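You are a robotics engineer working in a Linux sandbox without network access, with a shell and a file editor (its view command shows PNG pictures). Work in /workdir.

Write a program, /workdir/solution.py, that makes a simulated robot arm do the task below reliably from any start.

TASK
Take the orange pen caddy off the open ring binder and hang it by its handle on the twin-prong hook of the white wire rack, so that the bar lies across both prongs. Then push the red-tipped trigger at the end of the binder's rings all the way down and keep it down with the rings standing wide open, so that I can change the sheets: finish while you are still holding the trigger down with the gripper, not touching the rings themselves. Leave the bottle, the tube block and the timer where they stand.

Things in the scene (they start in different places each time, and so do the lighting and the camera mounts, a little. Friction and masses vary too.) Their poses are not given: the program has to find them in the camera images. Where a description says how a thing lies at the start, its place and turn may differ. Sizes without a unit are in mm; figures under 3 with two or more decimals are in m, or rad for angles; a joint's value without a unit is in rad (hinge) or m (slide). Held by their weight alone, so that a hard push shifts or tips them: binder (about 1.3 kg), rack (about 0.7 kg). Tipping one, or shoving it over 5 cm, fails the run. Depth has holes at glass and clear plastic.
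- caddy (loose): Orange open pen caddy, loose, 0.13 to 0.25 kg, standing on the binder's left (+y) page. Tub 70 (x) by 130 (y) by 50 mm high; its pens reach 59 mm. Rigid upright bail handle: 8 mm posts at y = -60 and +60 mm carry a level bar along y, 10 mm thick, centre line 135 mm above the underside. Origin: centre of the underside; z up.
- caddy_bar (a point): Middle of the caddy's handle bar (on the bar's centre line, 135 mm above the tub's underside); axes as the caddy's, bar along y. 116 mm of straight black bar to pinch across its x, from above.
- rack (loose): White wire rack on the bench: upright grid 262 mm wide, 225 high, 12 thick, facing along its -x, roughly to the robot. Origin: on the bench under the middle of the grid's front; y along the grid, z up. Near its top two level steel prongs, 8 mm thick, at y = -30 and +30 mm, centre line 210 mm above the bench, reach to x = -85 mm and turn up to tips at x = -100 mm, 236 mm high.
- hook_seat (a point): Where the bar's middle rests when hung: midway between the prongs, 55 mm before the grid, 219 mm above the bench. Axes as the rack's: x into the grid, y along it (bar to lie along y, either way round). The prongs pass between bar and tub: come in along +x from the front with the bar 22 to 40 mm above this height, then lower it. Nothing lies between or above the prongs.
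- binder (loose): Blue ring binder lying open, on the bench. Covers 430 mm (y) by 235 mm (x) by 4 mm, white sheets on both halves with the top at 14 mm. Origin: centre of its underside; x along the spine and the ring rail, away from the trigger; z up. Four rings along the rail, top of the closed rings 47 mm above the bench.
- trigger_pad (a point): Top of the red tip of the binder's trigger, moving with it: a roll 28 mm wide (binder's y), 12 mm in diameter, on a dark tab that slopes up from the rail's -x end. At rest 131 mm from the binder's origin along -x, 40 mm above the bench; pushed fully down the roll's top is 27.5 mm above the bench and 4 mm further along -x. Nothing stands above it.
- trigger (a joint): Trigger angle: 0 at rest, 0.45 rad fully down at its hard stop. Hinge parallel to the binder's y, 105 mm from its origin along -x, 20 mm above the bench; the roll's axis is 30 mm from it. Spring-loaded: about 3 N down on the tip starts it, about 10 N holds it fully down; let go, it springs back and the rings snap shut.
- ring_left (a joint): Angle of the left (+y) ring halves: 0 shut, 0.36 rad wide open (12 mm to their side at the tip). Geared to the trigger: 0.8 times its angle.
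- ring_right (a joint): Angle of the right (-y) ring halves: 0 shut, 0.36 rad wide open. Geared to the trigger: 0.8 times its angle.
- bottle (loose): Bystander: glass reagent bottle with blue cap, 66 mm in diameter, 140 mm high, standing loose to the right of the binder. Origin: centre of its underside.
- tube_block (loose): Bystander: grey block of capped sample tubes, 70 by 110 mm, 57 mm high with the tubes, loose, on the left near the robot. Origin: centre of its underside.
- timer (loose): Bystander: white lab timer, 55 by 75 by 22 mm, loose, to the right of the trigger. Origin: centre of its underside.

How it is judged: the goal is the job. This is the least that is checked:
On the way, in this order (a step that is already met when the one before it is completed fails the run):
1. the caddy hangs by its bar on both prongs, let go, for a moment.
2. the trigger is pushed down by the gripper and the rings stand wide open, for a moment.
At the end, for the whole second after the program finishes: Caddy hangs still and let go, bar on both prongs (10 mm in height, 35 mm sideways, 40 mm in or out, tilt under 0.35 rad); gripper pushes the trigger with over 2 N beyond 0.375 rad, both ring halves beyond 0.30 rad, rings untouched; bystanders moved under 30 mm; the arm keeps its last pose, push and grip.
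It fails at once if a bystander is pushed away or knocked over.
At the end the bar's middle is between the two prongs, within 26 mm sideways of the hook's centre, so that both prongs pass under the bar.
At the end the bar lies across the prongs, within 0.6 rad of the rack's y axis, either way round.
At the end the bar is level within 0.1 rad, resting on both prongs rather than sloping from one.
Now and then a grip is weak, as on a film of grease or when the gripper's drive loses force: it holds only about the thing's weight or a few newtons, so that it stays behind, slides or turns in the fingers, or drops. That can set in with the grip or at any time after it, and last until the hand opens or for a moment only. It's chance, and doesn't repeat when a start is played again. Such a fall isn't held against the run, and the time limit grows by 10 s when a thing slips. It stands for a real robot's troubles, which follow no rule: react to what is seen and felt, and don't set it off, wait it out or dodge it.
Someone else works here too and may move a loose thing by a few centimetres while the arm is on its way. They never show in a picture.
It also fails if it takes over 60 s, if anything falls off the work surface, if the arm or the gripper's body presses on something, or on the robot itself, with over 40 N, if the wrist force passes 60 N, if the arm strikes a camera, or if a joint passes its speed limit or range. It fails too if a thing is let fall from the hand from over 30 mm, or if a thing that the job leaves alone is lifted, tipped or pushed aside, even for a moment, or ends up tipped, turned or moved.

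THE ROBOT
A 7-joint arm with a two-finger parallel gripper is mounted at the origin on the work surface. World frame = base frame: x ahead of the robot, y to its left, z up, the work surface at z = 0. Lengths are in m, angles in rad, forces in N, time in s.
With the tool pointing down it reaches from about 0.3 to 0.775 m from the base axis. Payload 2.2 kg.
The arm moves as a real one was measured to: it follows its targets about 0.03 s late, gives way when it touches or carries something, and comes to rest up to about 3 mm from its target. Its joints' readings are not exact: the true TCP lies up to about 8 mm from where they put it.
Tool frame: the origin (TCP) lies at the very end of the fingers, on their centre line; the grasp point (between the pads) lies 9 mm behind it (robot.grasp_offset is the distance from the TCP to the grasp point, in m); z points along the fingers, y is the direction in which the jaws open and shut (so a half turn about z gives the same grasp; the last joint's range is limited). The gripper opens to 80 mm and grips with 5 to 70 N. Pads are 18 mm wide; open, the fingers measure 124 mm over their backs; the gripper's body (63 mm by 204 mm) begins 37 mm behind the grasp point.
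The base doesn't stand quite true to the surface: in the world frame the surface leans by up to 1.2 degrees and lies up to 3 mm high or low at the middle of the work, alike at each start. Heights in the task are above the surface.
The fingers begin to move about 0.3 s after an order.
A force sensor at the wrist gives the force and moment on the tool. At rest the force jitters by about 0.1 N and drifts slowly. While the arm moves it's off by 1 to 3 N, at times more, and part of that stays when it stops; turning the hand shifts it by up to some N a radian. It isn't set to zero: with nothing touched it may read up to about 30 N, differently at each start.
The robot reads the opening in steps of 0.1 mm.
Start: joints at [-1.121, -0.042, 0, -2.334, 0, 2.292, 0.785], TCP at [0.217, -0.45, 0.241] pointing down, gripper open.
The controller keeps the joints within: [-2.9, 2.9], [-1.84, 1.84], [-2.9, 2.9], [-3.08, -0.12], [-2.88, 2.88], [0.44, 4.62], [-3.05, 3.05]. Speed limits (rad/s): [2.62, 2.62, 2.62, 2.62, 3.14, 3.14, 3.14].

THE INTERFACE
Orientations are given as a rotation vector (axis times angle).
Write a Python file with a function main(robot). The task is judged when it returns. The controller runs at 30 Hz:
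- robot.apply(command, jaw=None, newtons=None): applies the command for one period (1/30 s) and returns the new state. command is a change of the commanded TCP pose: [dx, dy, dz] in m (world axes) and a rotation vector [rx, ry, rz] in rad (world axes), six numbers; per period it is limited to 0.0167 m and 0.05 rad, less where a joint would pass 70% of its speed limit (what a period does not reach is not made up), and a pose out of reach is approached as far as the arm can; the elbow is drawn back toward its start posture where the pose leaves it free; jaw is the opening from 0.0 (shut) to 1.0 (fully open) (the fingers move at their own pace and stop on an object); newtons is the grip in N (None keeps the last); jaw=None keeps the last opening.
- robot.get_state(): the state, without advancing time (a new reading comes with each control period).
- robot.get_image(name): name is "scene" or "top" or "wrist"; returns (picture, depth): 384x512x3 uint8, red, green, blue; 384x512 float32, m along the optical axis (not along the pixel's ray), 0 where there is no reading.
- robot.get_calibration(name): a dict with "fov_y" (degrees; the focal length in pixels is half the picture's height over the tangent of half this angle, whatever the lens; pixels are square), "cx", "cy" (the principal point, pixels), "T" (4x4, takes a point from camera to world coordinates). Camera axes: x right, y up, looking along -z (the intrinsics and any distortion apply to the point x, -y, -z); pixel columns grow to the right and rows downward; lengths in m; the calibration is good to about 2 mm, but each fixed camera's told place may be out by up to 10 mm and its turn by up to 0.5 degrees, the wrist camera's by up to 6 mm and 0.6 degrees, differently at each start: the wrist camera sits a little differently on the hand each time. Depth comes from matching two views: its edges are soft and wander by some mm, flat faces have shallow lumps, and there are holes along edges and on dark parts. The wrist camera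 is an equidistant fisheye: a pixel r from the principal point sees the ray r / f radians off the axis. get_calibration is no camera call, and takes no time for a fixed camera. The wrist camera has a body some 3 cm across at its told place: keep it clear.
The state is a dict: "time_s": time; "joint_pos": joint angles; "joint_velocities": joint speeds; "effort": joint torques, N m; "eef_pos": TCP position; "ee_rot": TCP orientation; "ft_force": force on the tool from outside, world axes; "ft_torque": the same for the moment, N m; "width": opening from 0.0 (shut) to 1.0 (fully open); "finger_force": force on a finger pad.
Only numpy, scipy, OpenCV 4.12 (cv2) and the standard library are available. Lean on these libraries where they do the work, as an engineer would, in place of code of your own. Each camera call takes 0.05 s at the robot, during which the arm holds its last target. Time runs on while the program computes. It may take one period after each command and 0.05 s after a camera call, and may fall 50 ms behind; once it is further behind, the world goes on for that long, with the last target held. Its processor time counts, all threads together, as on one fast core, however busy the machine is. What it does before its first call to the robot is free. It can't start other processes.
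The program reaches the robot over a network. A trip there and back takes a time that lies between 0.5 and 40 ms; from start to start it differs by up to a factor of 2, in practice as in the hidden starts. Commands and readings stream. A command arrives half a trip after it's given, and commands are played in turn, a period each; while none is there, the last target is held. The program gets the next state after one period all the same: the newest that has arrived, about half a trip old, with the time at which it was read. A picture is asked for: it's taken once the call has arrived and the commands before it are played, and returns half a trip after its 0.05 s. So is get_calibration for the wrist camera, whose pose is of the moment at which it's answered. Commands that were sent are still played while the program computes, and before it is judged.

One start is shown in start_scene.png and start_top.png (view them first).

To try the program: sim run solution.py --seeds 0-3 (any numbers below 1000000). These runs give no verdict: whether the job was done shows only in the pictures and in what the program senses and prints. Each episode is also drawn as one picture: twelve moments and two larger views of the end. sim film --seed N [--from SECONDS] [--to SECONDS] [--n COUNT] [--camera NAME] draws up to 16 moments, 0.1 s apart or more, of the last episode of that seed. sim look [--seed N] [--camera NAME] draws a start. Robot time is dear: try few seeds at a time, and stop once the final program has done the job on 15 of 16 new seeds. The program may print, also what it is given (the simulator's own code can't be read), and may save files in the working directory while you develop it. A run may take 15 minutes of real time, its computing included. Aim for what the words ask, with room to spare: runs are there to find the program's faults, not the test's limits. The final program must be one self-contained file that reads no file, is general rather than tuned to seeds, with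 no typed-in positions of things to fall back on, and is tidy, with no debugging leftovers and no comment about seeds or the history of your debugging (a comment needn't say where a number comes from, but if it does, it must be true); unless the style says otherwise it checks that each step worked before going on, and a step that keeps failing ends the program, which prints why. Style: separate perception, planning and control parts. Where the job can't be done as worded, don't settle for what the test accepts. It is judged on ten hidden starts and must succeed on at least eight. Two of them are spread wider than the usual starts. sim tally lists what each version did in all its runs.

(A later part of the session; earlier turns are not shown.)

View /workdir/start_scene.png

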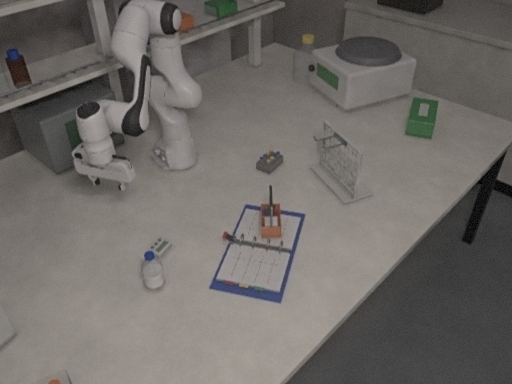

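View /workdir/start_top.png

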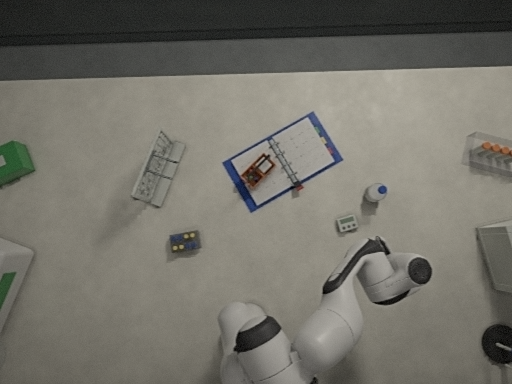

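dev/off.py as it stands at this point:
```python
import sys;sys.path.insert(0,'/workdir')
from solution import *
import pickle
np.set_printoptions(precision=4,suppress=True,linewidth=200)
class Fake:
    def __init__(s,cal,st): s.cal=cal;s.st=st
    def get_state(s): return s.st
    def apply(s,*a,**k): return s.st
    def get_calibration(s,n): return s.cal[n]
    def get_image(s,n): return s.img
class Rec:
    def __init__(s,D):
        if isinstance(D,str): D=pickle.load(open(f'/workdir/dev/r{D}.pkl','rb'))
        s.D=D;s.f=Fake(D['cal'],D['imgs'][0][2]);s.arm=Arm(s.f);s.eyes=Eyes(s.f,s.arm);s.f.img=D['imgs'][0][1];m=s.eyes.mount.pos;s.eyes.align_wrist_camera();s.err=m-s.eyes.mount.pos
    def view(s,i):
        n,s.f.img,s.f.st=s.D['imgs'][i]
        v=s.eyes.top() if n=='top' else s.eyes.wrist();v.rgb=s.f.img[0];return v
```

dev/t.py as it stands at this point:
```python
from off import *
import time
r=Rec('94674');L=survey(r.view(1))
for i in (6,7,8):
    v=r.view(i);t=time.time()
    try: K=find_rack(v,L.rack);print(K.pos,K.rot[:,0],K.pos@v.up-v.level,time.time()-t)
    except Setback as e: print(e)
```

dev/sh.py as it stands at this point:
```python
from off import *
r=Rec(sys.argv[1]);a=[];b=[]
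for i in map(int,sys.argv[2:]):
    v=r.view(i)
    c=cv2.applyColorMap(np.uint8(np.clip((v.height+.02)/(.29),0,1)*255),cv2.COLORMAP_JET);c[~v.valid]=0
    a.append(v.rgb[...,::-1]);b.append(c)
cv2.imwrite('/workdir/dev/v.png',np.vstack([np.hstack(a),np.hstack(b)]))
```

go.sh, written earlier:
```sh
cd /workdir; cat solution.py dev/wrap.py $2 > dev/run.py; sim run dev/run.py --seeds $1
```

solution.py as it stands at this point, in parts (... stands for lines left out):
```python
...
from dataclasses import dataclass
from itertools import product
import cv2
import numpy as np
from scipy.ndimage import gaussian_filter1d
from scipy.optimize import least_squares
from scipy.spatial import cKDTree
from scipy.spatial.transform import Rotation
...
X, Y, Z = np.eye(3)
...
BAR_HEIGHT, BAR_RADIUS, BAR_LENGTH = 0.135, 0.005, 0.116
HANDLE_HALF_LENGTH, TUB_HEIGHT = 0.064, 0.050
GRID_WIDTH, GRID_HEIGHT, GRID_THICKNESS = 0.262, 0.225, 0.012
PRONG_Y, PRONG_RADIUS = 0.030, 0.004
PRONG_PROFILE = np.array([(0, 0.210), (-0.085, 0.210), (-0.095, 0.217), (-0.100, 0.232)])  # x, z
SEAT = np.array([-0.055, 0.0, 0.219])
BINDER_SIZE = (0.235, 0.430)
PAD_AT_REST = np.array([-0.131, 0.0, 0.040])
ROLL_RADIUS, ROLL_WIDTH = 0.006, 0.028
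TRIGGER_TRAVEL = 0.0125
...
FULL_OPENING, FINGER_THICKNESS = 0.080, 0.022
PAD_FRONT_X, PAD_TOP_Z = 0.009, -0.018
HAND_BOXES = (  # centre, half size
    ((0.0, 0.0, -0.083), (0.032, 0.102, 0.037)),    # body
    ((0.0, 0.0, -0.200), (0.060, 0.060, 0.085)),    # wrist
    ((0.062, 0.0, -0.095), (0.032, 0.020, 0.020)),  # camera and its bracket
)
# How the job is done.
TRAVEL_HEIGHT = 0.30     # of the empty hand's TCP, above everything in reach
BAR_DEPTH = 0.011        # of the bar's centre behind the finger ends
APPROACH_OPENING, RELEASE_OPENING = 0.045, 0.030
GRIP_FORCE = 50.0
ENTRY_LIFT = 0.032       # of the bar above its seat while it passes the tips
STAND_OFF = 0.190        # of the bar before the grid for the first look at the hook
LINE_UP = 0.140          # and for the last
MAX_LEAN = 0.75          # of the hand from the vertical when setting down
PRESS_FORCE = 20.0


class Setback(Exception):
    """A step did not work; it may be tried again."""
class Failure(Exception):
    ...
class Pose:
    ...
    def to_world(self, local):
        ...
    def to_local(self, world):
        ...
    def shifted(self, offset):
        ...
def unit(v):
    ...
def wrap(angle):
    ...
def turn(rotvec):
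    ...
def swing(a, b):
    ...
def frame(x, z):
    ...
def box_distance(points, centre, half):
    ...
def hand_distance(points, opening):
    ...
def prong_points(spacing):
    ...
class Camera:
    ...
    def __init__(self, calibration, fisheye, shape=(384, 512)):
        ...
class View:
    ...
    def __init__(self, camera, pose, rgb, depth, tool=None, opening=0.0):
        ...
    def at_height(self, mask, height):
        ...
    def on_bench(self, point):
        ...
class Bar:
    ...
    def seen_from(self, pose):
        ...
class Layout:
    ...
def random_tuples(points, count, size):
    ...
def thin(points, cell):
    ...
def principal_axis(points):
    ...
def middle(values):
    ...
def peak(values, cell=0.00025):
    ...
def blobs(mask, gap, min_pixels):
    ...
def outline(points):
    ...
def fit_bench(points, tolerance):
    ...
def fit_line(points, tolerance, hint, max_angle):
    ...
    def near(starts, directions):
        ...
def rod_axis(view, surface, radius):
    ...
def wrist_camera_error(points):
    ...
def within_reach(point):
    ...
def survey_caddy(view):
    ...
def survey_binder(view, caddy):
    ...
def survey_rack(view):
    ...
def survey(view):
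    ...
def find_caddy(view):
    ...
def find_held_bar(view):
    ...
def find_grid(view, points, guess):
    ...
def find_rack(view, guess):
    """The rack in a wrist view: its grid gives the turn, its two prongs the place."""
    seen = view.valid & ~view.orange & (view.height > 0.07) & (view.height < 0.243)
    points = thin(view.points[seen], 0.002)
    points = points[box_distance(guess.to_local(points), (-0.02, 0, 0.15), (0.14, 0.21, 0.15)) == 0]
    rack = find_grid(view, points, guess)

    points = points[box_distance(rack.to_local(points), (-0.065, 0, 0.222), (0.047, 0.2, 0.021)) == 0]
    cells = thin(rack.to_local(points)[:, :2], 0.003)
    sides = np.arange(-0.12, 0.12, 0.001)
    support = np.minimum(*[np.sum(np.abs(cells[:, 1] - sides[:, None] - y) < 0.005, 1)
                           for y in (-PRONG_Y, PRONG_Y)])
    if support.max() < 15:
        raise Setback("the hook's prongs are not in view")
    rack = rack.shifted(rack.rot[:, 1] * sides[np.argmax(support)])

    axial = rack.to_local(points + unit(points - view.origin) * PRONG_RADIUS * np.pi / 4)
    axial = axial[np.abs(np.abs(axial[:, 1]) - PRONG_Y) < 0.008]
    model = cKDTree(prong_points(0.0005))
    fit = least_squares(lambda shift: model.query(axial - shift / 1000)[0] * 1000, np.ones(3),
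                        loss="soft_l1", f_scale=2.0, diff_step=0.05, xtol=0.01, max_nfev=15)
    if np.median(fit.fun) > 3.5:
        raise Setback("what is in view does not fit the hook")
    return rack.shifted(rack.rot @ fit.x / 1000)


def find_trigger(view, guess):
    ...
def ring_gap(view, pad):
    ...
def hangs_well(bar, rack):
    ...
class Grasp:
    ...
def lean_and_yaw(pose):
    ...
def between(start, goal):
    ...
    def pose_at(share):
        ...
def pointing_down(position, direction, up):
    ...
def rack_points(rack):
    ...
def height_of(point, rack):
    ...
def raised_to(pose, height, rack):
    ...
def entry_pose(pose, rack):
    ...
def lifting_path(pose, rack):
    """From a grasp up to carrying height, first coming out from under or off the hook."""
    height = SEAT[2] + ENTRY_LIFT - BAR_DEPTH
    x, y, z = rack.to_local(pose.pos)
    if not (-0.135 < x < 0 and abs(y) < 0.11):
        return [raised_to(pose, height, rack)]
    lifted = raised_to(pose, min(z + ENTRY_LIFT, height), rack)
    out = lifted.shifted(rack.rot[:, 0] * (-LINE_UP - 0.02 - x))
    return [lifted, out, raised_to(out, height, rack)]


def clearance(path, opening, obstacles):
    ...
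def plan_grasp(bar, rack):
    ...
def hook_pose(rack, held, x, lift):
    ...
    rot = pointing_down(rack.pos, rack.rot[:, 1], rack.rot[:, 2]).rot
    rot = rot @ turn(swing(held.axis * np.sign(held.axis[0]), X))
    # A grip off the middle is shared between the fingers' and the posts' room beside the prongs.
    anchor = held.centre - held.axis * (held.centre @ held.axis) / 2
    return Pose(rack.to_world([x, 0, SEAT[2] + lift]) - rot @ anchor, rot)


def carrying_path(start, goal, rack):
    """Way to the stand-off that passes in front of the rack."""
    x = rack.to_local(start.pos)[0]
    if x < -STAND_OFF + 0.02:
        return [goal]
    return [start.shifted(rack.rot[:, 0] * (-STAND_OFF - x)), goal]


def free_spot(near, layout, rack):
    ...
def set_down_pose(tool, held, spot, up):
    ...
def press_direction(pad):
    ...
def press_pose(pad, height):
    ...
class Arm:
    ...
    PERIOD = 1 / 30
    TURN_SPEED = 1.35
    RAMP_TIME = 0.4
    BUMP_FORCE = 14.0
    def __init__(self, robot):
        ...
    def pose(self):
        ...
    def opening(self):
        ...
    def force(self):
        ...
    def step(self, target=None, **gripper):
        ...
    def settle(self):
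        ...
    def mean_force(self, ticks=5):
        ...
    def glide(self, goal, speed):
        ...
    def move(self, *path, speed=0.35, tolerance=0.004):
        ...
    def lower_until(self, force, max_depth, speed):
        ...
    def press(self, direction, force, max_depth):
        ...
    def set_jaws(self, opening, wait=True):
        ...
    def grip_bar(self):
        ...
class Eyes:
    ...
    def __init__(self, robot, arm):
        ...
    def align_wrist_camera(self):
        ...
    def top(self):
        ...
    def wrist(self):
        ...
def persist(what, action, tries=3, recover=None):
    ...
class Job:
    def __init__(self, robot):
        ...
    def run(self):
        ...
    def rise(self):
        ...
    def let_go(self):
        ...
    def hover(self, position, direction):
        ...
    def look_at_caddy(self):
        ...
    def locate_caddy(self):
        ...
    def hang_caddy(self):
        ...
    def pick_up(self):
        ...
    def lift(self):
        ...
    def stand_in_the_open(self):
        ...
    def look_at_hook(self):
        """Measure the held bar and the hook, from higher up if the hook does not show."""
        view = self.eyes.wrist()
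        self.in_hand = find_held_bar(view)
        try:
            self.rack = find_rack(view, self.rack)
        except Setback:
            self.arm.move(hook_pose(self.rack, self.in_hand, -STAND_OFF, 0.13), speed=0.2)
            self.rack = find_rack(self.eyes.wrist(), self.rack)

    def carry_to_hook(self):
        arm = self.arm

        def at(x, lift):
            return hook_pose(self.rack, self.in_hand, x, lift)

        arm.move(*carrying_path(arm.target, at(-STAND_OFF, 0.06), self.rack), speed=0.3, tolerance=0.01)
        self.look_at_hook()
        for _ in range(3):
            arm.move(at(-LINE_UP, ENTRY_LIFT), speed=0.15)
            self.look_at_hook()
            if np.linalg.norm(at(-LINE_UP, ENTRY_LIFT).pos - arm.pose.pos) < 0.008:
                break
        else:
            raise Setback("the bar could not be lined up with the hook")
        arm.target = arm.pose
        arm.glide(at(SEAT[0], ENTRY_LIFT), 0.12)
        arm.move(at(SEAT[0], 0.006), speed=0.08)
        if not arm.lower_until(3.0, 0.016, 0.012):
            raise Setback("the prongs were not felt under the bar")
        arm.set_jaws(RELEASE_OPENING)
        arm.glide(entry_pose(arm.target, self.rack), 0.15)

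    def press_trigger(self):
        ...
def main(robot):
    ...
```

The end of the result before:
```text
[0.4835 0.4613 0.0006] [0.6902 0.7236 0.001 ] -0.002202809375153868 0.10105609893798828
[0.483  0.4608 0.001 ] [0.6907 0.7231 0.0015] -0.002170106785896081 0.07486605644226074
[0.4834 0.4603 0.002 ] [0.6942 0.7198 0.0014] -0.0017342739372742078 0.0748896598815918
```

```bash
cd /workdir; bash dev/go.sh 2-5
```

```text
seed 2: ran (27.42 s, 0.12 s of it while the program computed)
  peaks (forces smoothed over 0.04 s; joint_speed as a share of its limit): {'wrist_N': 21.49, 'joint_speed': 0.55}
  printed:
     0.00 [0] wrist_camera_error [-0.0049  0.001   0.0004] 
     0.00 [1] survey B [ 0.6788 -0.1029  0.0111] yaw -0.238 z [-0.0121  0.0112] C [0.7129 0.0147 0.1452] R [0.5608 0.4143 0.0038] yaw 0.884 z [-0.0121  0.0112] 
     2.94 [2] find_caddy [0.7103 0.0169 0.1571] ax [-0.6399 -0.7685 -0.0049] up [-0.0367  0.0241  0.999 ] 
     2.94 [2] plan_grasp [0.7106 0.0168 0.1462] yaw 0.876 z [ 0.0268 -0.0159] sq True 
     4.58 [3] find_caddy [0.7083 0.0164 0.1572] ax [-0.6403 -0.768  -0.0131] up [-0.0467  0.0219  0.9987] 
     6.84 grip_bar None moved [ 0.      0.0001 -0.    ] dF [-0.0201  0.2868 -0.5194] w 0.0088 ff 50.0
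    10.13 [4] find_held_bar [ 0.0028 -0.     -0.0129] ax [ 0.9999 -0.      0.0115] up [ 0.0115  0.     -0.9999] 
    10.13 [4] find_rack [0.5604 0.4132 0.0041] yaw 0.877 z [-0.0237  0.0036] 
    11.63 [5] find_held_bar [ 0.0029 -0.     -0.0128] ax [ 1.     -0.      0.0059] up [ 0.0059  0.     -1.    ] 
    11.63 [5] find_rack [0.5601 0.4134 0.0034] yaw 0.870 z [-0.0238  0.0033] 
    15.06 lower_until True moved [-0.0002 -0.0001 -0.006 ] dF [-0.6858 -0.1591  3.2896] w 0.0088 ff 50.0
    17.02 [6] find_rack [0.5595 0.4125 0.003 ] yaw 0.865 z [-0.0233  0.0026] 
    17.02 [6] find_caddy [0.5194 0.3718 0.2208] ax [-0.7647  0.6442 -0.0134] up [-0.0285 -0.0129  0.9995] 
    17.02 [6] hangs_well True [ 0.0009 -0.0001 -0.0005] [-0.0061  1.      0.006 ] [-0.0152 -0.0061  0.9999]
    The caddy hangs on both prongs.
    20.88 [7] find_trigger [ 0.5476 -0.0747  0.0472] yaw -0.273 z [-0.0192  0.0199] 
    22.43 [8] find_trigger [ 0.5471 -0.0739  0.0478] yaw -0.246 z [-0.0205  0.0198] 
    25.97 press None moved [-0.0083  0.0018 -0.0216] dF [-9.1152  1.802  18.8822] w 0.0005 ff 9.6
    26.06 [9] ring_gap 0.022227202018278686 
    Holding the trigger down with the rings wide open.
    tag 96605
seed 3: ran (27.61 s, 0.12 s of it while the program computed)
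  peaks (forces smoothed over 0.04 s; joint_speed as a share of its limit): {'wrist_N': 20.77, 'joint_speed': 0.36}; upsets: ['rack was moved 25 mm at 10.5 s']
  printed:
     0.00 [0] wrist_camera_error [ 0.0003  0.0009 -0.0029] 
     0.00 [1] survey B [ 0.6234 -0.1863  0.0149] yaw -0.303 z [-0.0064  0.018 ] C [ 0.6289 -0.0659  0.1477] R [0.6145 0.2927 0.0062] yaw 1.057 z [-0.0064  0.018 ] 
     2.77 [2] find_caddy [ 0.6359 -0.0547  0.1577] ax [-0.5972 -0.8021  0.002 ] up [-0.0195  0.017   0.9997] 
     2.77 [2] plan_grasp [ 0.6361 -0.0548  0.1467] yaw 0.931 z [ 0.0166 -0.0148] sq True 
     4.38 [3] find_caddy [ 0.6354 -0.0553  0.1572] ax [-0.5989 -0.8008 -0.0045] up [-0.0204  0.0097  0.9997] 
     6.68 grip_bar None moved [ 0.  0. -0.] dF [-0.7475  0.1431  0.3059] w 0.0087 ff 50.0
     9.97 [4] find_held_bar [ 0.0015 -0.     -0.0122] ax [ 1.     -0.      0.0022] up [ 0.0022  0.     -1.    ] 
     9.97 [4] find_rack [0.6193 0.2995 0.0037] yaw 1.032 z [-0.0221  0.0173] 
    11.58 [5] find_held_bar [ 0.0015 -0.     -0.0123] ax [ 1.     -0.      0.0036] up [ 0.0036  0.     -1.    ] 
    11.58 [5] find_rack [0.6068 0.3214 0.0032] yaw 1.021 z [-0.0222  0.0155] 
    12.37 [6] find_held_bar [ 0.0013 -0.     -0.0123] ax [ 1.     -0.      0.0079] up [ 0.0079  0.     -1.    ] 
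    12.37 [6] find_rack [0.6055 0.3236 0.0034] yaw 1.038 z [-0.0218  0.0144] 
    15.67 lower_until True moved [-0.0001 -0.0001 -0.0048] dF [-0.0675 -0.2973  3.4335] w 0.0087 ff 50.0
    17.62 [7] find_rack [0.6053 0.3215 0.0042] yaw 1.039 z [-0.0211  0.0136] 
    17.62 [7] find_caddy [0.5692 0.2812 0.2225] ax [-0.8588  0.5115 -0.0289] up [-0.0302  0.0059  0.9995] 
    17.62 [7] hangs_well True [ 0.0018  0.0052 -0.0005] [ 0.005   1.     -0.0038] [-0.0112  0.0039  0.9999]
    The caddy hangs on both prongs.
    21.64 [8] find_trigger [ 0.5056 -0.1394  0.0487] yaw -0.318 z [-0.0182  0.0116] 
    23.19 [9] find_trigger [ 0.5048 -0.1395  0.0483] yaw -0.307 z [-0.0201  0.0121] 
    26.16 press None moved [-0.0079  0.0023 -0.0216] dF [-7.9331  2.3213 18.7278] w 0.0005 ff 9.5
    26.25 [10] ring_gap 0.021216548452903584 
    Holding the trigger down with the rings wide open.
    tag 52870
seed 4: ran (27.82 s, 0.12 s of it while the program computed)
  peaks (forces smoothed over 0.04 s; joint_speed as a share of its limit): {'wrist_N': 20.44, 'joint_speed': 0.36}
  printed:
     0.00 [0] wrist_camera_error [0.0005 0.0003 0.0044] 
     0.00 [1] survey B [ 0.5804 -0.1843  0.0022] yaw -0.359 z [-0.0058  0.0125] C [ 0.6295 -0.0763  0.1361] R [ 0.5318  0.4861 -0.0065] yaw 0.998 z [-0.0058  0.0125] 
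     2.72 [2] find_caddy [ 0.6425 -0.0742  0.158 ] ax [-0.6177 -0.7864 -0.0004] up [-0.0277  0.0212  0.9994] 
     2.72 [2] plan_grasp [ 0.6427 -0.0744  0.1471] yaw 0.905 z [ 0.0192 -0.0145] sq True 
     4.31 [3] find_caddy [ 0.6433 -0.0732  0.1575] ax [-0.619  -0.7854  0.0025] up [-0.0199  0.0189  0.9996] 
     6.61 grip_bar None moved [ 0.      0.0001 -0.    ] dF [-0.2437  0.13   -0.4496] w 0.0087 ff 50.0
    10.13 [4] find_held_bar [-0.0026 -0.     -0.0129] ax [ 0.9999 -0.      0.0131] up [ 0.0131  0.     -0.9999] 
    10.13 [4] find_rack [0.5406 0.4852 0.0019] yaw 1.022 z [-0.0217  0.0107] 
    11.68 [5] find_held_bar [-0.0024 -0.     -0.0126] ax [ 1.     -0.      0.0073] up [ 0.0073  0.     -1.    ] 
    11.68 [5] find_rack [0.5402 0.4858 0.0015] yaw 1.025 z [-0.0217  0.0094] 
    15.02 lower_until True moved [-0.0001 -0.0001 -0.0055] dF [-0.5622 -0.6531  3.1362] w 0.0087 ff 50.0
    16.98 [6] find_caddy [0.5077 0.4399 0.2203] ax [-0.8556  0.5174 -0.018 ] up [-0.018   0.005   0.9998] 
    16.98 [6] hangs_well True [-0.0004 -0.0008  0.    ] [-0.0016  1.      0.0039] [-0.0015 -0.0039  1.    ]
    The caddy hangs on both prongs.
    21.07 [7] find_trigger [ 0.4726 -0.1403  0.0481] yaw -0.350 z [-0.0173  0.0135] 
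    22.60 [8] find_trigger [ 0.4724 -0.1403  0.0482] yaw -0.328 z [-0.0221  0.0146] 
    26.37 press None moved [-0.0078  0.0025 -0.0221] dF [-7.1677  3.1219 18.7199] w 0.0005 ff 9.4
    26.46 [9] ring_gap 0.021756987210705774 
    Holding the trigger down with the rings wide open.
    tag 96593
seed 5: ran (27.03 s, 0.12 s of it while the program computed)
  peaks (forces smoothed over 0.04 s; joint_speed as a share of its limit): {'wrist_N': 21.03, 'joint_speed': 0.44}
  printed:
     0.00 [0] wrist_camera_error [0.003  0.0019 0.0031] 
     0.00 [1] survey B [ 0.6661 -0.2105 -0.0015] yaw -0.292 z [-0.0066  0.012 ] C [ 0.6677 -0.0876  0.132 ] R [ 0.5211  0.3441 -0.0092] yaw 0.911 z [-0.0066  0.012 ] 
     2.71 [2] find_caddy [ 0.6753 -0.0853  0.1578] ax [-0.6776 -0.7354 -0.006 ] up [-0.0378  0.0267  0.9989] 
     2.71 [2] plan_grasp [ 0.6755 -0.0854  0.1468] yaw 0.826 z [ 0.0246 -0.0144] sq True 
     4.27 [3] find_caddy [ 0.6752 -0.0841  0.1582] ax [-0.6788 -0.7343 -0.007 ] up [-0.0383  0.026   0.9989] 
     6.53 grip_bar None moved [ 0.      0.0001 -0.    ] dF [-0.0938  0.3159 -0.4708] w 0.0087 ff 50.0
     9.83 [4] find_held_bar [-0.0005 -0.     -0.009 ] ax [ 1.     -0.     -0.0095] up [-0.0095  0.     -1.    ] 
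     9.83 [4] find_rack [0.5251 0.3427 0.0034] yaw 0.919 z [-0.0219  0.0087] 
    11.29 [5] find_held_bar [-0.0005 -0.     -0.0089] ax [ 0.9999 -0.     -0.0108] up [-0.0108  0.     -0.9999] 
    11.29 [5] find_rack [0.5245 0.3429 0.0027] yaw 0.915 z [-0.0216  0.0072] 
    14.66 lower_until True moved [-0.0001 -0.0001 -0.0053] dF [-0.5236 -0.0272  3.308 ] w 0.0087 ff 50.0
    16.59 [6] find_rack [0.5232 0.342  0.0027] yaw 0.901 z [-0.0201  0.0065] 
    16.59 [6] find_caddy [0.4854 0.3007 0.2207] ax [-0.7902  0.6126 -0.0143] up [-0.0203 -0.0029  0.9998] 
    16.59 [6] hangs_well True [ 0.0008 -0.0003 -0.0006] [-0.0105  0.9999  0.0055] [-0.0075 -0.0056  1.    ]
    The caddy hangs on both prongs.
    20.60 [7] find_trigger [ 0.548  -0.1733  0.0484] yaw -0.294 z [-0.0195  0.0186] 
    22.09 [8] find_trigger [ 0.5474 -0.1726  0.0491] yaw -0.294 z [-0.0171  0.0177] 
    25.62 press None moved [-0.0081  0.0021 -0.021 ] dF [-8.5919  2.6829 18.8305] w 0.0005 ff 9.4
    25.73 [9] ring_gap 0.02182903220508059 
    Holding the trigger down with the rings wide open.
    tag 20358
seed 2 drawn, picture: /workdir/pics/film_8_2.png
seed 3 drawn, picture: /workdir/pics/film_8_3.png
seed 4 drawn, picture: /workdir/pics/film_8_4.png
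seed 5 drawn, picture: /workdir/pics/film_8_5.png
4 run
```

```bash
cd /workdir; cat > dev/t.py <<'E'
from off import *
import solution as S
for tag,i in(('96593',6),('52870',7),('96605',6),('20358',6),('96593',4),('96593',5)):
    r=Rec(tag);L=survey(r.view(1));K=find_rack(r.view(5),L.rack)
    v=r.view(i)
    ls=least_squares
    def f(*a,**k):
        o=ls(*a,**k);print('  fit',o.x,np.median(o.fun),len(o.fun),o.nfev);return o
    S.least_squares=f
    try: K=find_rack(v,K);print(K.pos,K.rot[:,0],K.pos@v.up-v.level)
    except Setback as e: print(e)
    S.least_squares=ls
E
python3 dev/t.py; python3 dev/sh.py 96593 4 5 6 9
```

View /workdir/dev/v.png

```text
  fit [-1.5761  0.7779 -0.3134] 3.594600952905437 1102 10
what is in view does not fit the hook
  fit [-1.7626  1.4596 -0.3702] 3.5098613256633335 1106 10
what is in view does not fit the hook
  fit [-2.0212  1.9678  0.341 ] 3.47278178080837 1106 10
[0.5593 0.4125 0.0031] [0.6438 0.765  0.013 ] 0.0003410397919394719
  fit [-2.4277  1.6374  1.0109] 3.384555804126127 1064 13
[0.5237 0.3416 0.0027] [0.6206 0.784  0.0079] 0.00101091930286548
  fit [-8.0232  0.4267 -0.841 ] 3.1530707800749442 926 15
[0.5384 0.4867 0.002 ] [0.4866 0.8736 0.0014] -0.0008410095640250261
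  fit [-5.3283  0.5486 -1.236 ] 3.0286062912854175 1077 12
[0.5405 0.4856 0.0015] [0.5223 0.8528 0.0033] -0.001235960840190388
```

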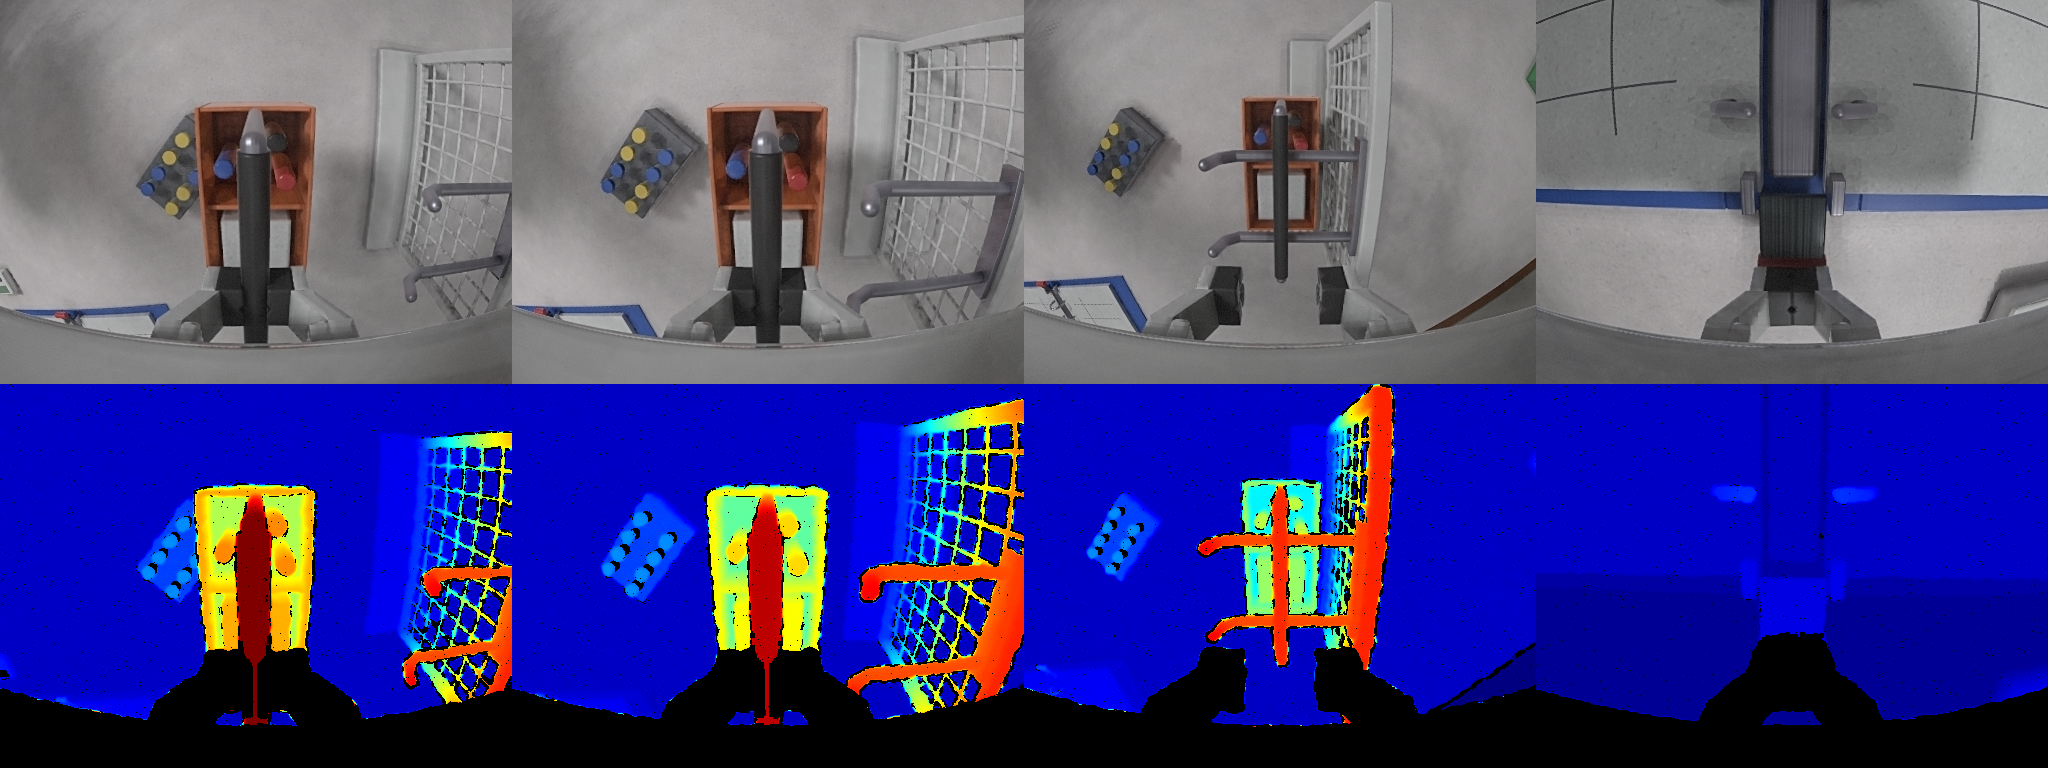

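```bash
cd /workdir; cat > dev/ed.py <<'E'
s=open('/workdir/solution.py').read()
def rep(a,b):
    global s
    assert s.count(a)>=1,a
    s=s.replace(a,b)
def between(a,b,new):
    global s
    i=s.index(a);j=s.index(b,i);s=s[:i]+new+s[j:]
def save(): open('/workdir/solution.py','w').write(s)
E
python3 - <<'E'
exec(open('dev/ed.py').read())
rep("""    points = thin(view.points[seen], 0.002)
""","""    points = view.points[seen]
""")
rep("""    axial = axial[np.abs(np.abs(axial[:, 1]) - PRONG_Y) < 0.008]
""","""    axial = axial[np.abs(np.abs(axial[:, 1]) - PRONG_Y) < 0.008]
    axial = axial[::1 + len(axial) // 1000]
""")
rep("np.median(fit.fun) > 3.5","np.median(fit.fun) > 5.0")
rep("LINE_UP = 0.140          # and for the last","LINE_UPS = (0.145, 0.120)  # and for the later ones, the last just short of the tips")
rep("(-LINE_UP - 0.02 - x)","(-0.16 - x)")
between("        arm.move(*carrying_path(arm.target, at(","        arm.target = arm.pose\n        arm.glide(at(SEAT",'''        goal = viewing_pose(self.rack, self.in_hand, 0.06)
        arm.move(*carrying_path(arm.target, goal, self.rack), speed=0.3, tolerance=0.01)
        self.look_at_hook()
        for distance in LINE_UPS:
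            self.line_up(distance)
''')
rep("""    def carry_to_hook(self):
        arm = self.arm

        def at(x, lift):
            return hook_pose(self.rack, self.in_hand, x, lift)

""","""    def hook_pose(self, x, lift):
        return hook_pose(self.rack, self.in_hand, x, lift)

    def line_up(self, distance):
        for _ in range(3):
            self.arm.move(self.hook_pose(-distance, ENTRY_LIFT), speed=0.15)
            self.look_at_hook()
            if np.linalg.norm(self.hook_pose(-distance, ENTRY_LIFT).pos - self.arm.pose.pos) < 0.008:
                return
        raise Setback("the bar could not be lined up with the hook")

    def carry_to_hook(self):
        arm = self.arm
""")
rep("at(SEAT[0]","self.hook_pose(SEAT[0]")
rep("hook_pose(self.rack, self.in_hand, -STAND_OFF, 0.13)","viewing_pose(self.rack, self.in_hand, 0.13)")
rep("def carrying_path",'''def viewing_pose(rack, held, lift):
    """Well in front of the hook, set back sideways so that the hand hides neither prong."""
    pose = hook_pose(rack, held, -STAND_OFF, lift)
    return pose.shifted(-pose.rot[:, 0] * 0.025)


def carrying_path''')
save()
E
python3 dev/t.py
cat > dev/drop.tpl <<'E'

_step=Arm.step;_S={'n':0,'t':None}
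_ji=Job.__init__
def _init(s,r): _S['job']=s;_ji(s,r)
Job.__init__=_init
def _dstep(s,target=None,**g):
    j=_S['job']
    if s.holding and _S['n']==0:
        x,y,z=j.rack.to_local(s.pose.pos)
        if COND: _S['n']=1;g=dict(jaw=0.2);_S['t']=0;print('DROP',s.state['time_s'],x,y,z)
    elif _S['t'] is not None:
        _S['t']+=1
        if _S['t']==5: g=dict(jaw=0.);_S['t']=None
    _step(s,target,**g)
Arm.step=_dstep
_pt=Job.press_trigger
def _swing(s):
    o=[]
    for i in range(10):
        v=s.eyes.wrist();P=s.rack.to_local(v.points[v.orange&v.valid]);o.append(P[:,:2].mean(0)*1e3);_R.imgs.pop()
    print('swing',np.round(np.array(o).T,2));raise Failure('test over')
Job.press_trigger=_swing
E
sed 's/COND/x>-0.135 and abs(y)<0.02/' dev/drop.tpl > dev/dA.py; sed 's/COND/z>0.23 and y>-0.3/' dev/drop.tpl > dev/dB.py;  bash dev/go.sh 6-7 dev/dA.py
```

```text
  fit [-0.0672  1.0836  0.6792] 2.5865438931372737 981 10
[0.5406 0.4851 0.0033] [0.5199 0.8542 0.0036] 0.0006792398717996276
  fit [-0.752   0.4662  0.5813] 2.4789171260229335 758 11
[0.6057 0.3223 0.0051] [ 0.5068  0.8621 -0.001 ] 0.0005812576386192638
  fit [-1.2237  1.5815  1.3342] 2.484907160891572 923 11
[0.5599 0.4131 0.0041] [0.648  0.7615 0.0131] 0.0013342142078352007
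  fit [-1.3811  0.7688  2.1141] 2.453901613160089 962 13
[0.5241 0.3426 0.0038] [0.6184 0.7858 0.0079] 0.0021140547304833533
  fit [-8.0803  1.4813  0.1225] 2.1560490277047757 685 12
[0.5396 0.4853 0.003 ] [0.5161 0.8565 0.0022] 0.00012249663995556525
  fit [-4.8579  1.5729  0.0063] 2.0725474284252123 903 10
[0.5398 0.4857 0.0027] [0.5162 0.8564 0.0032] 6.267818124739734e-06
seed 6: ran (51.51 s, 0.16 s of it while the program computed)
  peaks (forces smoothed over 0.04 s; joint_speed as a share of its limit): {'wrist_N': 5.92, 'joint_speed': 0.8}
  printed:
     0.00 [0] wrist_camera_error [-0.0003  0.0024 -0.0044] 
     0.00 [1] survey B [ 0.5861 -0.1194  0.0018] yaw -0.184 z [-0.0082  0.0202] C [ 0.639 -0.005  0.135] R [ 0.5535  0.4438 -0.0099] yaw 1.192 z [-0.0082  0.0202] 
     2.98 [2] find_caddy [0.6475 0.0019 0.1564] ax [-0.3523 -0.9358  0.01  ] up [-0.0367  0.0245  0.999 ] 
     2.98 [2] plan_grasp [0.6477 0.0017 0.1454] yaw 1.211 z [ 0.0164 -0.0168] sq True 
     4.57 [3] find_caddy [0.6476 0.0018 0.1566] ax [-0.3494 -0.9369  0.0062] up [-0.0252  0.016   0.9996] 
     6.83 grip_bar None moved [ 0.  0. -0.] dF [-0.5287  0.0811  0.0639] w 0.0087 ff 50.0
     9.93 [4] find_held_bar [ 0.0013 -0.     -0.0126] ax [ 1.     -0.      0.0099] up [ 0.0099  0.     -1.    ] 
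     9.93 [4] find_rack [0.563  0.4438 0.0027] yaw 1.195 z [-0.0228  0.0128] 
    11.39 [5] find_held_bar [ 0.0014 -0.     -0.0128] ax [ 0.9999 -0.      0.0153] up [ 0.0153  0.     -0.9999] 
    11.39 [5] find_rack [0.5636 0.4442 0.003 ] yaw 1.189 z [-0.0237  0.0117] 
    DROP 11.775 -0.13261547187541728 -0.0008604293855929555 0.2380339506603967
    hanging the caddy: the caddy slipped out of the fingers
    14.87 [6] find_rack [0.5647 0.4448 0.0023] yaw 1.176 z [-0.022   0.0109] 
    14.87 [6] find_caddy [0.4342 0.1841 0.0641] ax [-0.9406  0.3388 -0.0195] up [-0.3372 -0.9265  0.1673] 
    14.87 [6] plan_grasp [0.4364 0.1899 0.055 ] yaw -0.346 z [0.2057 0.5236] sq False 
    20.17 [7] find_caddy [0.4329 0.1837 0.0639] ax [-0.946   0.3223 -0.0357] up [-0.3214 -0.9173  0.2352] 
    21.87 grip_bar None moved [-0.      0.0003  0.0002] dF [0.1111 0.3345 0.8934] w 0.0087 ff 50.0
    23.17 [7] free_spot [0.5094 0.2078 0.0035] 
    27.97 lower_until True moved [ 0.     -0.0002 -0.037 ] dF [ 1.514  -0.3401  5.8506] w 0.0088 ff 50.0
    33.49 [8] find_rack [0.5476 0.4805 0.0028] yaw 1.046 z [-0.0176  0.0042] 
    33.49 [8] find_caddy [0.4918 0.169  0.1397] ax [-0.9515  0.3056 -0.0341] up [-0.0173  0.0576  0.9982] 
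    33.49 [8] plan_grasp [0.4922 0.1689 0.1287] yaw -0.311 z [ 0.0329 -0.0091] sq True 
    35.18 [9] find_caddy [0.4939 0.168  0.1401] ax [-0.9527  0.3026 -0.0288] up [-0.0164  0.0434  0.9989] 
    37.45 grip_bar None moved [-0.0001  0.0001 -0.0001] dF [ 0.1114 -0.0522 -0.1009] w 0.0087 ff 50.0
    41.67 [10] find_held_bar [-0.0022 -0.     -0.0118] ax [ 0.9999 -0.      0.0165] up [ 0.0165  0.     -0.9999] 
    41.67 [10] find_rack [0.5495 0.4781 0.0025] yaw 1.024 z [-0.0214  0.0118] 
    43.20 [11] find_held_bar [-0.002  -0.     -0.0121] ax [ 0.9997 -0.      0.024 ] up [ 0.024   0.     -0.9997] 
    43.20 [11] find_rack [0.5498 0.4789 0.0026] yaw 1.018 z [-0.0209  0.0105] 
    44.56 [12] find_held_bar [-0.002 -0.    -0.012] ax [ 0.9998 -0.      0.0212] up [ 0.0212  0.     -0.9998] 
    44.56 [12] find_rack [0.5503 0.4794 0.0026] yaw 1.019 z [-0.0211  0.0099] 
    47.23 lower_until True moved [-0.0001 -0.0004 -0.0064] dF [-0.5367 -0.5062  3.1105] w 0.0087 ff 50.0
    49.22 [13] find_rack [0.5511 0.4772 0.003 ] yaw 1.015 z [-0.0206  0.0094] 
    49.22 [13] find_caddy [0.5186 0.4321 0.2203] ax [-0.8525  0.5223 -0.0187] up [-0.0182  0.006   0.9998] 
    49.22 [13] hangs_well True [ 0.0002 -0.0011 -0.0016] [-0.0061  1.      0.0038] [-0.0017 -0.0039  1.    ]
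    The caddy hangs on both prongs.
    swing [[-57.19 -57.04 -52.62 -49.62 -48.06 -49.25 -52.86 -56.12 -56.83 -53.62]
     [ -6.23  -5.81  -6.84  -7.03  -6.85  -7.41  -6.94  -6.14  -6.97  -6.07]]
    Stopped: test over
    tag 56038
seed 7: ran (1.52 s)
  peaks (forces smoothed over 0.04 s; joint_speed as a share of its limit): {'wrist_N': 0.04, 'joint_speed': 0.0}
  printed:
     0.00 [0] wrist_camera_error [-0.0006 -0.0013 -0.0014] 
     0.00 [1] survey X the rack is not in the top camera's view
    surveying the bench: the rack is not in the top camera's view
     0.00 [2] survey X the rack is not in the top camera's view
    surveying the bench: the rack is not in the top camera's view
     0.00 [3] survey X the rack is not in the top camera's view
    surveying the bench: the rack is not in the top camera's view
    Stopped: surveying the bench failed 3 times, last because the rack is not in the top camera's view
    tag 00382
seed 6 drawn, picture: /workdir/pics/film_10_6.png
2 run
```

```bash
cd /workdir; sim film --seed 6 --from 11.6 --to 13.1 --n 16; cp pics/$(ls -t pics|head -1) dev/f1.png; sim film --seed 6 --from 15 --to 33 --n 16;cp pics/$(ls -t pics|head -1) dev/f2.png; cat > dev/t.py <<'E'
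from off import *
r=Rec(sys.argv[1]);v=r.view(1)
c=cv2.applyColorMap(np.uint8(np.clip((v.height+.02)/(.29),0,1)*255),cv2.COLORMAP_JET);c[~v.valid]=0
cv2.imwrite('/workdir/dev/v.png',np.hstack([cv2.resize(a[100:280,60:340],None,fx=3,fy=3,interpolation=0) for a in (v.rgb[...,::-1],c)]))
E
python3 dev/t.py 00382
```

View /workdir/dev/f1.png

View /workdir/dev/f2.png

View /workdir/dev/v.png

```text
picture: /workdir/pics/part_0_6.png
picture: /workdir/pics/part_1_6.png
```

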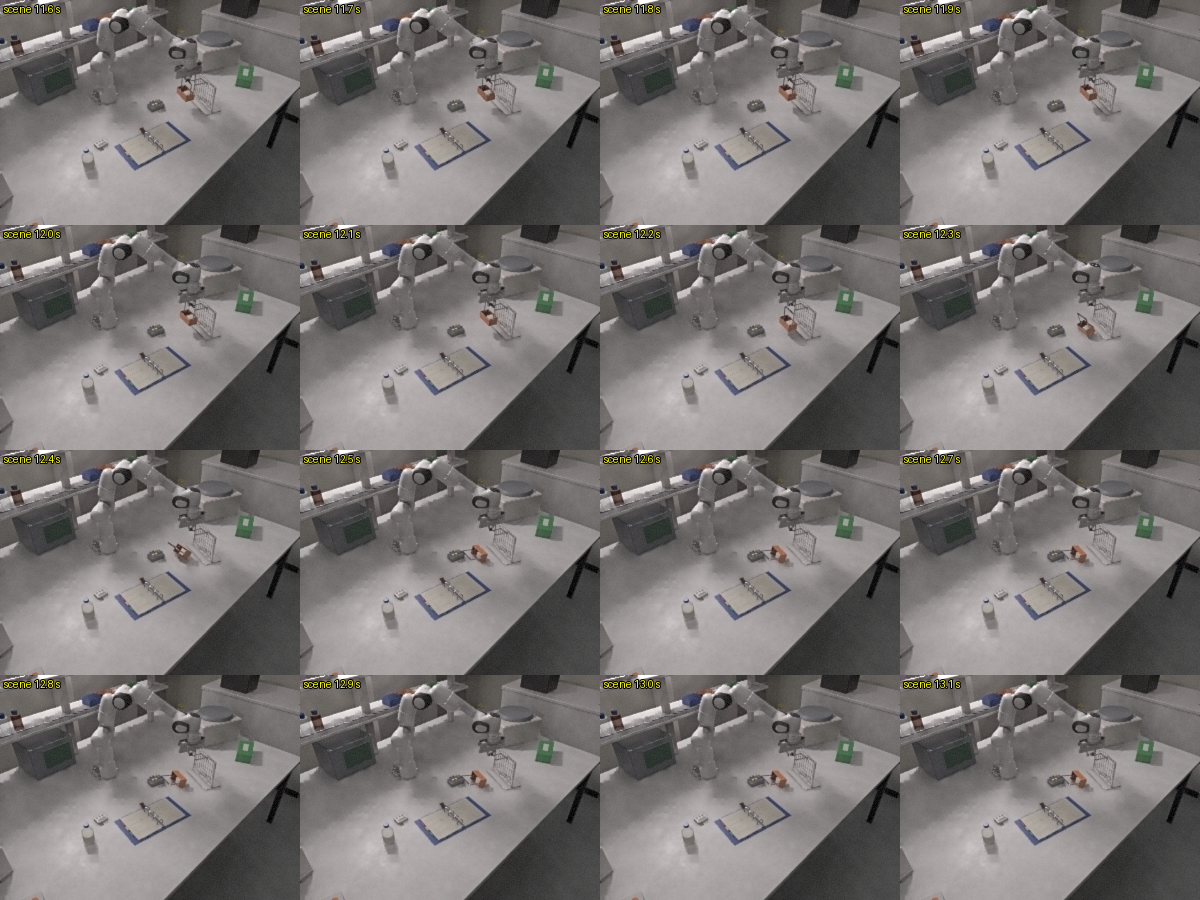

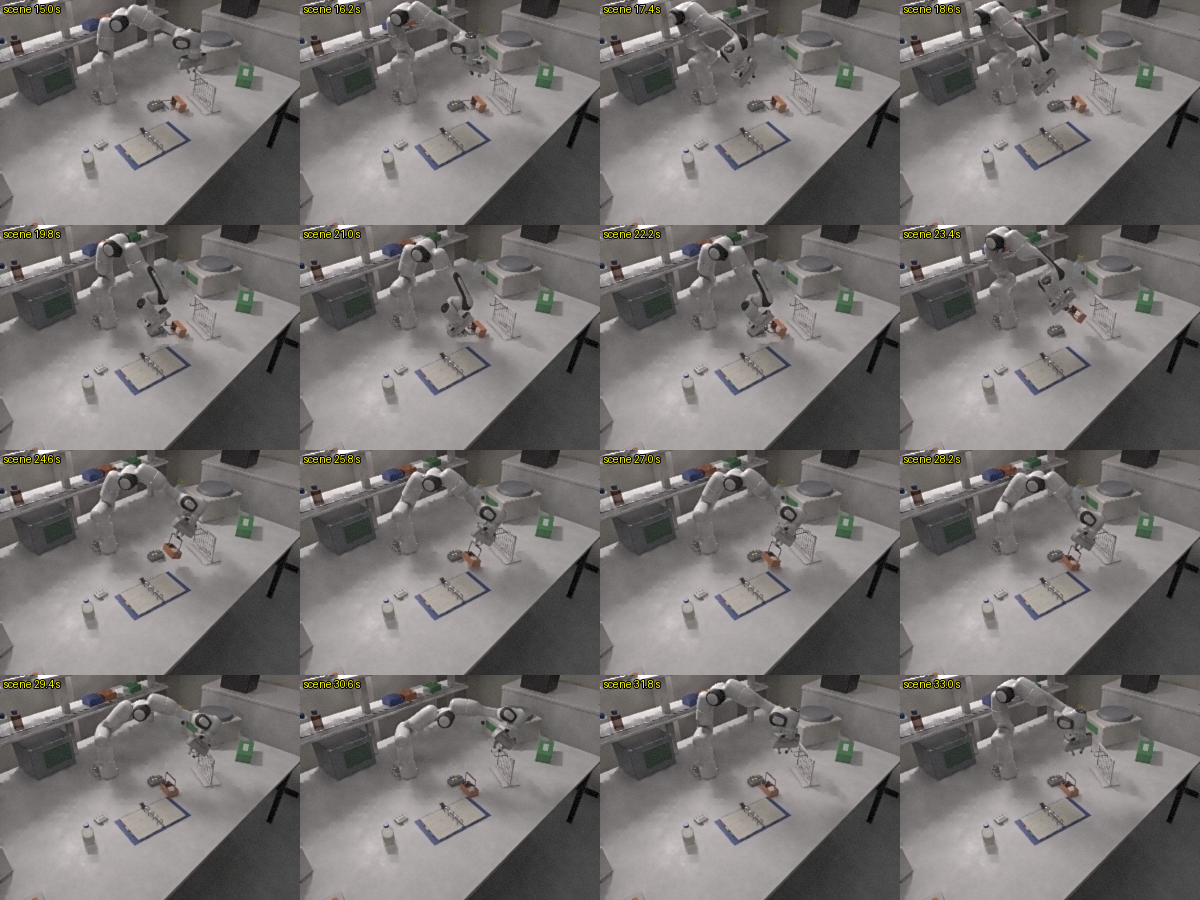

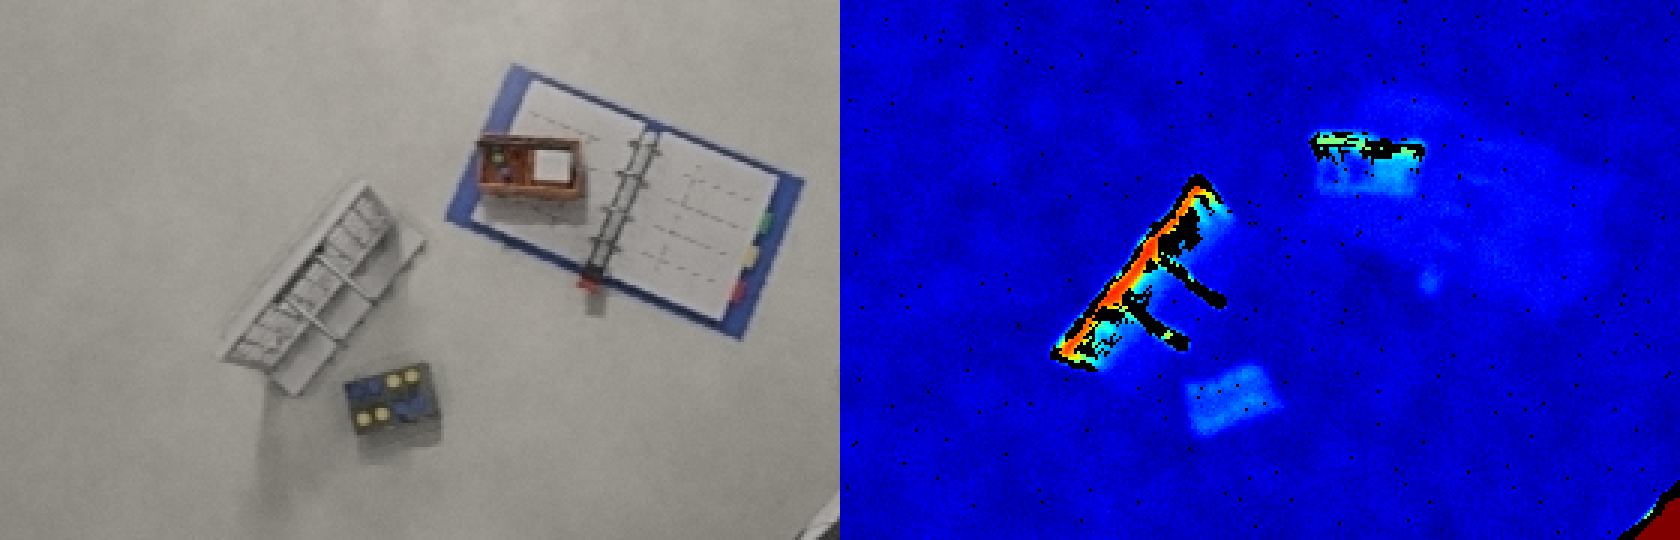

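```bash
cd /workdir; sim film --seed 6 --from 11.9 --to 12.6 --n 8 --camera wrist; cp pics/$(ls -t pics|head -1) dev/f1.png; cat > dev/cap3.py <<'E'
import pickle
def main(robot):
    s=robot.get_state();cal={n:robot.get_calibration(n) for n in('top','wrist')}
    imgs=[(n,robot.get_image(n),s) for n in('wrist','top')]
    tag='%05d'%(abs(cal['top']['T'][0,3])*1e8%1e5);print(tag)
    pickle.dump(dict(imgs=imgs,log=[],cal=cal),open(f'/workdir/dev/r{tag}.pkl','wb'))
E
sim run dev/cap3.py --seeds 8-23 | grep -E '^ +[0-9]{5}$' | tr -d '\n'
```

View /workdir/dev/f1.png

```text
picture: /workdir/pics/part_2_6.png
    04893    02776    20517    86839    70773    33365    74980    73128    12112    95733    93157    75034    57794    93653    15118    23950
```

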